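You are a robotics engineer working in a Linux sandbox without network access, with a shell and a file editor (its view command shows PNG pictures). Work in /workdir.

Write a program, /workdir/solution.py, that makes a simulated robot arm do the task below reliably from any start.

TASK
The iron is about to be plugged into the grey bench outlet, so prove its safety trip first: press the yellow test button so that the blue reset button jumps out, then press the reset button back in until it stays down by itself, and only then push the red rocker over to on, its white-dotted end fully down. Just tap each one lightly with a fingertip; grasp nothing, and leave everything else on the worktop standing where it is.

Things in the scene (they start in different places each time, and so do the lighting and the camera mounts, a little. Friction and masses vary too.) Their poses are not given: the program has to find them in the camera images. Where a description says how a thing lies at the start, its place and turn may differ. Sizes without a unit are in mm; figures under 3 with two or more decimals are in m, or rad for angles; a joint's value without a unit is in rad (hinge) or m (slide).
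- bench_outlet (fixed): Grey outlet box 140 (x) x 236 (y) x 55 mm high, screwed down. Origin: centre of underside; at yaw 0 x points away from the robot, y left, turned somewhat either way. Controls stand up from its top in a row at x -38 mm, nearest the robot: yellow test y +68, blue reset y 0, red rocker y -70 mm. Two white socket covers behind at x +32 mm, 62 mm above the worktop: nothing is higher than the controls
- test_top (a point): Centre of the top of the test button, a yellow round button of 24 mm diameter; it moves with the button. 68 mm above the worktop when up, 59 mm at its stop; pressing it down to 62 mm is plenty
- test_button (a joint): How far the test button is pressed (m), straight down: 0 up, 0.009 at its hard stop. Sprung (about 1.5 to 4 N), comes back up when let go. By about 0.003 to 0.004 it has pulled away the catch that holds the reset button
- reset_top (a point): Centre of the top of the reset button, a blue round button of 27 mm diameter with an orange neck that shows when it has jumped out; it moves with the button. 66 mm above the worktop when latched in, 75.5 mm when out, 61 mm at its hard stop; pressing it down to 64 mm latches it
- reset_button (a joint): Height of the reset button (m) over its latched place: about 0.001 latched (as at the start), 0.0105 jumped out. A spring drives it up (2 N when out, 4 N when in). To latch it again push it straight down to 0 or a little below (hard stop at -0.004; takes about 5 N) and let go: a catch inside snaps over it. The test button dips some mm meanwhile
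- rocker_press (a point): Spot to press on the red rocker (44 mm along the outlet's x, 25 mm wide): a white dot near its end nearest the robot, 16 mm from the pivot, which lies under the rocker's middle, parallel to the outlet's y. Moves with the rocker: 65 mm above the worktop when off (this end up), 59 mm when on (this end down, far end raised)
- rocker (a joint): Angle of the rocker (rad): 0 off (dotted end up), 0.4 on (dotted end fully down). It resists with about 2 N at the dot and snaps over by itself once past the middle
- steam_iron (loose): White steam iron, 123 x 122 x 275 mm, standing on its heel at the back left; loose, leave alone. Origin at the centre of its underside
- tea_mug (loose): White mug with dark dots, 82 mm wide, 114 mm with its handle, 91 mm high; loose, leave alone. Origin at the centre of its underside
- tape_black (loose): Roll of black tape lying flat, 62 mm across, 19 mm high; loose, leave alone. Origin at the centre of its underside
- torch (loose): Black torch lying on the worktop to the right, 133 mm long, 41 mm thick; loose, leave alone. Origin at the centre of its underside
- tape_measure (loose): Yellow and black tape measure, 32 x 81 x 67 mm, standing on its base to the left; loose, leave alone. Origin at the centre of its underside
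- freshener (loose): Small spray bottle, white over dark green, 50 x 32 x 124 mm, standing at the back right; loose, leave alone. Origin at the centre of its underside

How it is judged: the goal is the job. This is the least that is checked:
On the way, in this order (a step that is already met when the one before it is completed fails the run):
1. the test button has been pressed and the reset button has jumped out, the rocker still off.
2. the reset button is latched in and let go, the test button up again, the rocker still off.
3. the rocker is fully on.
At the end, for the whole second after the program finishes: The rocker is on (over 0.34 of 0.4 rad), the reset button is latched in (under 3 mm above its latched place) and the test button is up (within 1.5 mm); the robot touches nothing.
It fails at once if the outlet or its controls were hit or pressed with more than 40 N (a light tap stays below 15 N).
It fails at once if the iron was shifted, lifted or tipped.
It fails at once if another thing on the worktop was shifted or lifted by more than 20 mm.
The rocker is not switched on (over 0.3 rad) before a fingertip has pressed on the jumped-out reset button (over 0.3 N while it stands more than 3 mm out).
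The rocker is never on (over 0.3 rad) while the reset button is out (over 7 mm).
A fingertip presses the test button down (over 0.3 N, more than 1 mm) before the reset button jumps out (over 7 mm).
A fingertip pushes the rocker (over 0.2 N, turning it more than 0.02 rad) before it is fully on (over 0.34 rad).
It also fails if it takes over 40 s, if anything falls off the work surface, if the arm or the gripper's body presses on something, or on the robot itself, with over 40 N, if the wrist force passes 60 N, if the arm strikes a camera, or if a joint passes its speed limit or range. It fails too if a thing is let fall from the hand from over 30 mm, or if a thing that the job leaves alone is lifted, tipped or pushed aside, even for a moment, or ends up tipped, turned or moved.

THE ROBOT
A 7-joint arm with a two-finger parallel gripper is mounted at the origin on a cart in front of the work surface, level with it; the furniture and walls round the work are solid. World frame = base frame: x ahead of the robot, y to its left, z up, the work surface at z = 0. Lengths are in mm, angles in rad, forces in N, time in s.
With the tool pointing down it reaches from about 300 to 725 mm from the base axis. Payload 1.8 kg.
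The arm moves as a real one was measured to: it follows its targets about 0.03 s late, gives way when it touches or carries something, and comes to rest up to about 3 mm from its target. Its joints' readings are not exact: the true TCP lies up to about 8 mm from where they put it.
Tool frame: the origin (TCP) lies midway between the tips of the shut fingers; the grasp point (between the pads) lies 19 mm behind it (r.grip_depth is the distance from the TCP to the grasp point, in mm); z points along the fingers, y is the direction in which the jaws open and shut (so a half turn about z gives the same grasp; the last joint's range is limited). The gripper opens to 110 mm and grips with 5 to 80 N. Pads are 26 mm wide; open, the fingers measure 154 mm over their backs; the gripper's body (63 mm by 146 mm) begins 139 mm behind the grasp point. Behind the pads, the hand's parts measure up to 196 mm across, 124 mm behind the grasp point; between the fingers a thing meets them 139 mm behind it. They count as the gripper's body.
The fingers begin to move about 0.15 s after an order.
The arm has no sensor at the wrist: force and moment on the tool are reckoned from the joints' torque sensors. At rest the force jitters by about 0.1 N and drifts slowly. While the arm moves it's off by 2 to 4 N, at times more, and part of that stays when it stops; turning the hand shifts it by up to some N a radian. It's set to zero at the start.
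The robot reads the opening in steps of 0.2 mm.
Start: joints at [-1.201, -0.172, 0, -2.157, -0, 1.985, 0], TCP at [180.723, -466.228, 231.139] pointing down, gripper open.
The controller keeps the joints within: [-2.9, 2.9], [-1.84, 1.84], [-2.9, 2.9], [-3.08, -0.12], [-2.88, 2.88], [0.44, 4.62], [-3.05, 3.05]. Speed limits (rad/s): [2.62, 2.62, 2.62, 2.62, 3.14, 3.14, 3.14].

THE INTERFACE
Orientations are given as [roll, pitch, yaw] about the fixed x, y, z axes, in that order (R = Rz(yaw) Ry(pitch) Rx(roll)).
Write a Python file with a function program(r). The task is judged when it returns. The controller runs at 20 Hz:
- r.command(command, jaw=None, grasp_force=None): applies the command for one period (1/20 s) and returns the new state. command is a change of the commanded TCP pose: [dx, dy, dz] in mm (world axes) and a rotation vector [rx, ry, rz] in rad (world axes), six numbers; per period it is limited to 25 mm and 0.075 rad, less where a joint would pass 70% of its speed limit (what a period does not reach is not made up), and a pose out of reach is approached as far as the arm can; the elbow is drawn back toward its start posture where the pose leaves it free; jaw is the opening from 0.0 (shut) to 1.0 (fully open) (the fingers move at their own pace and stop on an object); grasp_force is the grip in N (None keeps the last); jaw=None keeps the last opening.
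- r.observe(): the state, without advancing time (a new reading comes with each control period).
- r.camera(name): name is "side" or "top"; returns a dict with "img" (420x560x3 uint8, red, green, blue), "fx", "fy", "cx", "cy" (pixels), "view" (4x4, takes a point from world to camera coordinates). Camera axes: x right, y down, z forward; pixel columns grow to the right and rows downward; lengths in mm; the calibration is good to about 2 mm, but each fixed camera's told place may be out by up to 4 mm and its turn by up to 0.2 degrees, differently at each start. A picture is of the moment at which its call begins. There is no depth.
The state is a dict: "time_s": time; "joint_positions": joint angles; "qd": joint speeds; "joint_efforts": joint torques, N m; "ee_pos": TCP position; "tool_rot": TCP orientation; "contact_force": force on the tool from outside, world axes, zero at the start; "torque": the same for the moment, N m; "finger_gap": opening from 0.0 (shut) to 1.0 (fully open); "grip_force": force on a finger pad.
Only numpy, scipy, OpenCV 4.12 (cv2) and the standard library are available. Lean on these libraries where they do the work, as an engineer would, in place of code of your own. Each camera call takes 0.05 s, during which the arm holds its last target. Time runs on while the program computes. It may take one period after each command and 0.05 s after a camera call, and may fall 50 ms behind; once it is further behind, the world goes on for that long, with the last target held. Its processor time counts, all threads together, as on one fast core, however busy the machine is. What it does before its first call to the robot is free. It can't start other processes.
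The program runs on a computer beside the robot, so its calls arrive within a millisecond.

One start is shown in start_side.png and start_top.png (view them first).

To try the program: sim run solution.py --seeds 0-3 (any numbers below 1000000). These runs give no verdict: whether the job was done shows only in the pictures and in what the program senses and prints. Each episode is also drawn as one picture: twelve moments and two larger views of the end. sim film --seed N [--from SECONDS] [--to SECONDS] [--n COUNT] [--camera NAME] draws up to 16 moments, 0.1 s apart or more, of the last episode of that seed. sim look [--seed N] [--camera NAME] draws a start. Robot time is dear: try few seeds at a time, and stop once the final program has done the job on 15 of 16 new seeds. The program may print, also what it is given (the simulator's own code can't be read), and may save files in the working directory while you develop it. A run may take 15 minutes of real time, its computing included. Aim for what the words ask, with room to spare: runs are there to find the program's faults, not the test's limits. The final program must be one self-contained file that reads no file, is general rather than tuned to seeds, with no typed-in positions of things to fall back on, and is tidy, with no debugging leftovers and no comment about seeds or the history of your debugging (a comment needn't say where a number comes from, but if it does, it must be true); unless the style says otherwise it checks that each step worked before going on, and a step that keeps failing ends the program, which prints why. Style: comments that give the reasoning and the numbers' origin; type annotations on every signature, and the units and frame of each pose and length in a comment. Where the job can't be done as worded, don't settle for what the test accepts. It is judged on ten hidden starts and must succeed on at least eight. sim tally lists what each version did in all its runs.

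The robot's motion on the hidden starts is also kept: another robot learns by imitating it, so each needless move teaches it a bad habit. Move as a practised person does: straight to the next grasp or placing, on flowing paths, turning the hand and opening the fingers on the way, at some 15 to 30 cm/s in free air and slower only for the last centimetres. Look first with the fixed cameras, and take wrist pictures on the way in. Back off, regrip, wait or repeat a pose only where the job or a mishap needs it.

View /workdir/start_side.png

View /workdir/start_top.png

```bash
cd /workdir; ls -la; sim --help; sim run --help; sim look --help; sim film --help
```

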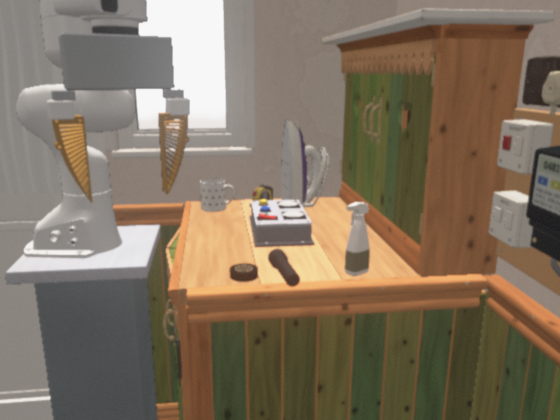

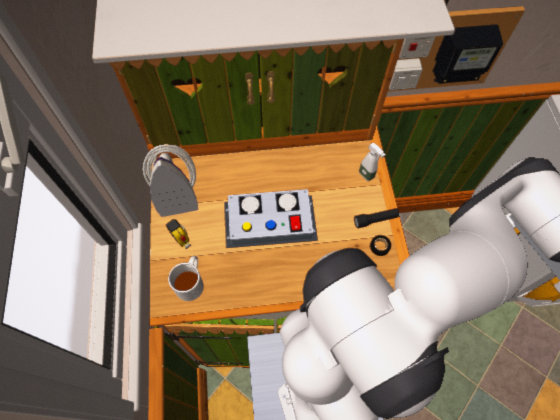

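```text
total 644
drwxr-xr-x  3 agent agent   4096 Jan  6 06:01 .
drwxr-xr-x 23 root  root    4096 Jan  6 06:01 ..
drwxr-xr-x  2 agent agent   4096 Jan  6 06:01 pics
-rw-r--r--  1 agent agent 297982 Jan  1  1970 start_side.png
-rw-r--r--  1 agent agent 347486 Jan  1  1970 start_top.png
usage: sim [-h] {run,look,film,tally} ...

positional arguments:
  {run,look,film,tally}

options:
  -h, --help            show this help message and exit
usage: sim run [-h] [--seeds SEEDS] [--film] program

positional arguments:
  program

options:
  -h, --help     show this help message and exit
  --seeds SEEDS
  --film
usage: sim look [-h] [--seed SEED] [--camera CAMERA]

options:
  -h, --help       show this help message and exit
  --seed SEED
  --camera CAMERA
usage: sim film [-h] [--seed SEED] [--from START] [--to STOP] [--n N]
                [--camera CAMERA]

options:
  -h, --help       show this help message and exit
  --seed SEED
  --from START
  --to STOP
  --n N
  --camera CAMERA
```

```bash
cd /workdir; mkdir -p dev; cat > dev/grab.py <<'E'
import numpy as np, pickle, time
def program(r):
    d={n:r.camera(n) for n in ("side","top")}
    s=r.observe()
    np.set_printoptions(precision=3,suppress=True)
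    for n in d:
        c=d[n];V=np.array(c["view"]);print(n,c["fx"],c["fy"],c["cx"],c["cy"],np.linalg.inv(V)[:3], c.keys())
    print(s, r.grip_depth, [a for a in dir(r) if a[0]!='_'])
    pickle.dump(d,open("dev/g_%d.pkl"%time.time_ns(),"wb"))
E
sim run dev/grab.py --seeds 0-5; ls dev pics
```

```text
seed 0: ran (1.4 s)
  peaks (forces smoothed over 0.04 s; joint_speed as a share of its limit): {'wrist_N': 0.04, 'joint_speed': 0.0}
  printed:
    side 501.2411058780517 501.2411058780517 277.7126766550672 212.93089145911705 [[    0.989    -0.059     0.137   285.932]
     [   -0.147    -0.258     0.955 -1229.12 ]
     [   -0.021    -0.964    -0.264   419.339]] dict_keys(['img', 'fx', 'fy', 'cx', 'cy', 'view'])
    top 468.42671285073675 468.42671285073675 280.7068282128901 206.64451318340477 [[  -0.146   -0.881    0.45  -109.803]
     [  -0.989    0.128   -0.069  135.433]
     [   0.003   -0.455   -0.891 1241.084]] dict_keys(['img', 'fx', 'fy', 'cx', 'cy', 'view'])
    {'time_s': 0.1, 'joint_positions': array([-1.201, -0.172,  0.   , -2.159, -0.   ,  1.984,  0.   ]), 'qd': array([ 0.001,  0.001, -0.001, -0.   ,  0.001, -0.   ,  0.   ]), 'joint_efforts': array([ -0.041, -27.232,  -0.157,  26.092,   0.711,   3.026,  -0.057]), 'ee_pos': array([ 180.34 , -465.219,  230.376]), 'tool_rot': array([ 3.142,  0.002, -1.201]), 'contact_force': array([ 0.04 , -0.104,  0.02 ]), 'torque': array([-0.01 , -0.02 , -0.011]), 'grip_force': 0.0, 'finger_gap': 1.0} 18.9 ['IKError', 'camera', 'command', 'grip_depth', 'observe']
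seed 1: ran (1.4 s)
  peaks (forces smoothed over 0.04 s; joint_speed as a share of its limit): {'wrist_N': 0.04, 'joint_speed': 0.0}
  printed:
    side 501.2411058780517 501.2411058780517 277.7126766550672 212.93089145911705 [[    0.991    -0.049     0.124   303.459]
     [   -0.132    -0.292     0.947 -1223.921]
     [   -0.01     -0.955    -0.295   442.301]] dict_keys(['img', 'fx', 'fy', 'cx', 'cy', 'view'])
    top 468.42671285073675 468.42671285073675 280.7068282128901 206.64451318340477 [[  -0.194   -0.882    0.429 -107.554]
     [  -0.981    0.179   -0.075  123.987]
     [  -0.01    -0.435   -0.9   1238.189]] dict_keys(['img', 'fx', 'fy', 'cx', 'cy', 'view'])
    {'time_s': 0.1, 'joint_positions': array([-1.201, -0.172,  0.   , -2.159, -0.   ,  1.984, -0.   ]), 'qd': array([ 0., -0.,  0., -0., -0.,  0., -0.]), 'joint_efforts': array([ -0.016, -27.244,  -0.152,  26.091,   0.74 ,   3.034,  -0.103]), 'ee_pos': array([ 180.341, -465.217,  230.372]), 'tool_rot': array([ 3.142,  0.002, -1.201]), 'contact_force': array([ 0.136, -0.06 ,  0.002]), 'torque': array([ 0.007, -0.001,  0.001]), 'grip_force': 0.0, 'finger_gap': 1.0} 18.9 ['IKError', 'camera', 'command', 'grip_depth', 'observe']
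seed 2: ran (1.4 s)
  peaks (forces smoothed over 0.04 s; joint_speed as a share of its limit): {'wrist_N': 0.04, 'joint_speed': 0.0}
  printed:
    side 501.2411058780517 501.2411058780517 277.7126766550672 212.93089145911705 [[    0.99     -0.053     0.128   307.985]
     [   -0.138    -0.259     0.956 -1230.206]
     [   -0.017    -0.964    -0.264   437.034]] dict_keys(['img', 'fx', 'fy', 'cx', 'cy', 'view'])
    top 468.42671285073675 468.42671285073675 280.7068282128901 206.64451318340477 [[  -0.171   -0.881    0.441 -123.035]
     [  -0.985    0.159   -0.063  117.419]
     [  -0.014   -0.445   -0.895 1264.823]] dict_keys(['img', 'fx', 'fy', 'cx', 'cy', 'view'])
    {'time_s': 0.1, 'joint_positions': array([-1.201, -0.172,  0.   , -2.159, -0.   ,  1.984,  0.   ]), 'qd': array([ 0.001,  0.001,  0.001, -0.   , -0.002,  0.   ,  0.001]), 'joint_efforts': array([  0.05 , -27.316,  -0.096,  26.145,   0.75 ,   3.018,  -0.079]), 'ee_pos': array([ 180.332, -465.222,  230.377]), 'tool_rot': array([ 3.142,  0.002, -1.201]), 'contact_force': array([-0.059, -0.144, -0.245]), 'torque': array([ 0.014, -0.006,  0.004]), 'grip_force': 0.0, 'finger_gap': 1.0} 18.9 ['IKError', 'camera', 'command', 'grip_depth', 'observe']
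seed 3: ran (1.4 s)
  peaks (forces smoothed over 0.04 s; joint_speed as a share of its limit): {'wrist_N': 0.04, 'joint_speed': 0.0}
  printed:
    side 501.2411058780517 501.2411058780517 277.7126766550672 212.93089145911705 [[    0.99     -0.014     0.143   285.591]
     [   -0.141    -0.282     0.949 -1233.555]
     [    0.027    -0.959    -0.281   433.381]] dict_keys(['img', 'fx', 'fy', 'cx', 'cy', 'view'])
    top 468.42671285073675 468.42671285073675 280.7068282128901 206.64451318340477 [[  -0.148   -0.889    0.434 -107.552]
     [  -0.989    0.134   -0.062  116.868]
     [  -0.003   -0.438   -0.899 1260.162]] dict_keys(['img', 'fx', 'fy', 'cx', 'cy', 'view'])
    {'time_s': 0.1, 'joint_positions': array([-1.201, -0.172,  0.   , -2.159, -0.   ,  1.984, -0.   ]), 'qd': array([-0.   ,  0.   ,  0.   ,  0.   , -0.001, -0.   ,  0.   ]), 'joint_efforts': array([  0.055, -27.261,  -0.081,  26.074,   0.733,   3.026,  -0.071]), 'ee_pos': array([ 180.336, -465.218,  230.374]), 'tool_rot': array([ 3.142,  0.002, -1.201]), 'contact_force': array([-0.182, -0.047, -0.073]), 'torque': array([-0.012,  0.001, -0.009]), 'grip_force': 0.0, 'finger_gap': 1.0} 18.9 ['IKError', 'camera', 'command', 'grip_depth', 'observe']
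seed 4: ran (1.4 s)
  peaks (forces smoothed over 0.04 s; joint_speed as a share of its limit): {'wrist_N': 0.04, 'joint_speed': 0.0}
  printed:
    side 501.2411058780517 501.2411058780517 277.7126766550672 212.93089145911705 [[    0.989    -0.018     0.144   293.517]
     [   -0.143    -0.277     0.95  -1221.951]
     [    0.023    -0.961    -0.277   443.367]] dict_keys(['img', 'fx', 'fy', 'cx', 'cy', 'view'])
    top 468.42671285073675 468.42671285073675 280.7068282128901 206.64451318340477 [[  -0.19    -0.872    0.451 -106.079]
     [  -0.982    0.175   -0.075  123.475]
     [  -0.014   -0.457   -0.889 1235.589]] dict_keys(['img', 'fx', 'fy', 'cx', 'cy', 'view'])
    {'time_s': 0.1, 'joint_positions': array([-1.201, -0.172,  0.   , -2.159, -0.   ,  1.984,  0.   ]), 'qd': array([-0.   ,  0.   , -0.   ,  0.   , -0.001, -0.   , -0.   ]), 'joint_efforts': array([ -0.045, -27.24 ,  -0.183,  26.093,   0.722,   3.007,  -0.083]), 'ee_pos': array([ 180.339, -465.218,  230.376]), 'tool_rot': array([ 3.142,  0.002, -1.201]), 'contact_force': array([ 0.028, -0.065, -0.043]), 'torque': array([-0.006, -0.011,  0.002]), 'grip_force': 0.0, 'finger_gap': 1.0} 18.9 ['IKError', 'camera', 'command', 'grip_depth', 'observe']
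seed 5: ran (1.4 s)
  peaks (forces smoothed over 0.04 s; joint_speed as a share of its limit): {'wrist_N': 0.04, 'joint_speed': 0.0}
  printed:
    side 501.2411058780517 501.2411058780517 277.7126766550672 212.93089145911705 [[    0.993    -0.052     0.11    316.52 ]
     [   -0.12     -0.264     0.957 -1233.091]
     [   -0.02     -0.963    -0.268   426.066]] dict_keys(['img', 'fx', 'fy', 'cx', 'cy', 'view'])
    top 468.42671285073675 468.42671285073675 280.7068282128901 206.64451318340477 [[  -0.168   -0.875    0.455 -133.32 ]
     [  -0.986    0.152   -0.07   123.403]
     [  -0.008   -0.46    -0.888 1266.401]] dict_keys(['img', 'fx', 'fy', 'cx', 'cy', 'view'])
    {'time_s': 0.1, 'joint_positions': array([-1.201, -0.172,  0.   , -2.159, -0.   ,  1.984, -0.   ]), 'qd': array([-0.001, -0.001, -0.001,  0.   , -0.   , -0.001,  0.001]), 'joint_efforts': array([  0.025, -27.252,  -0.109,  26.112,   0.751,   3.   ,  -0.058]), 'ee_pos': array([ 180.338, -465.219,  230.378]), 'tool_rot': array([ 3.142,  0.002, -1.201]), 'contact_force': array([-0.03 , -0.015, -0.143]), 'torque': array([-0.036,  0.026,  0.008]), 'grip_force': 0.0, 'finger_gap': 1.0} 18.9 ['IKError', 'camera', 'command', 'grip_depth', 'observe']
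6 run
dev:
g_1799215345652710832.pkl
g_1799215345856614672.pkl
g_1799215345908970027.pkl
g_1799215345919313631.pkl
g_1799215355914190167.pkl
g_1799215357644756464.pkl
grab.py

pics:
```

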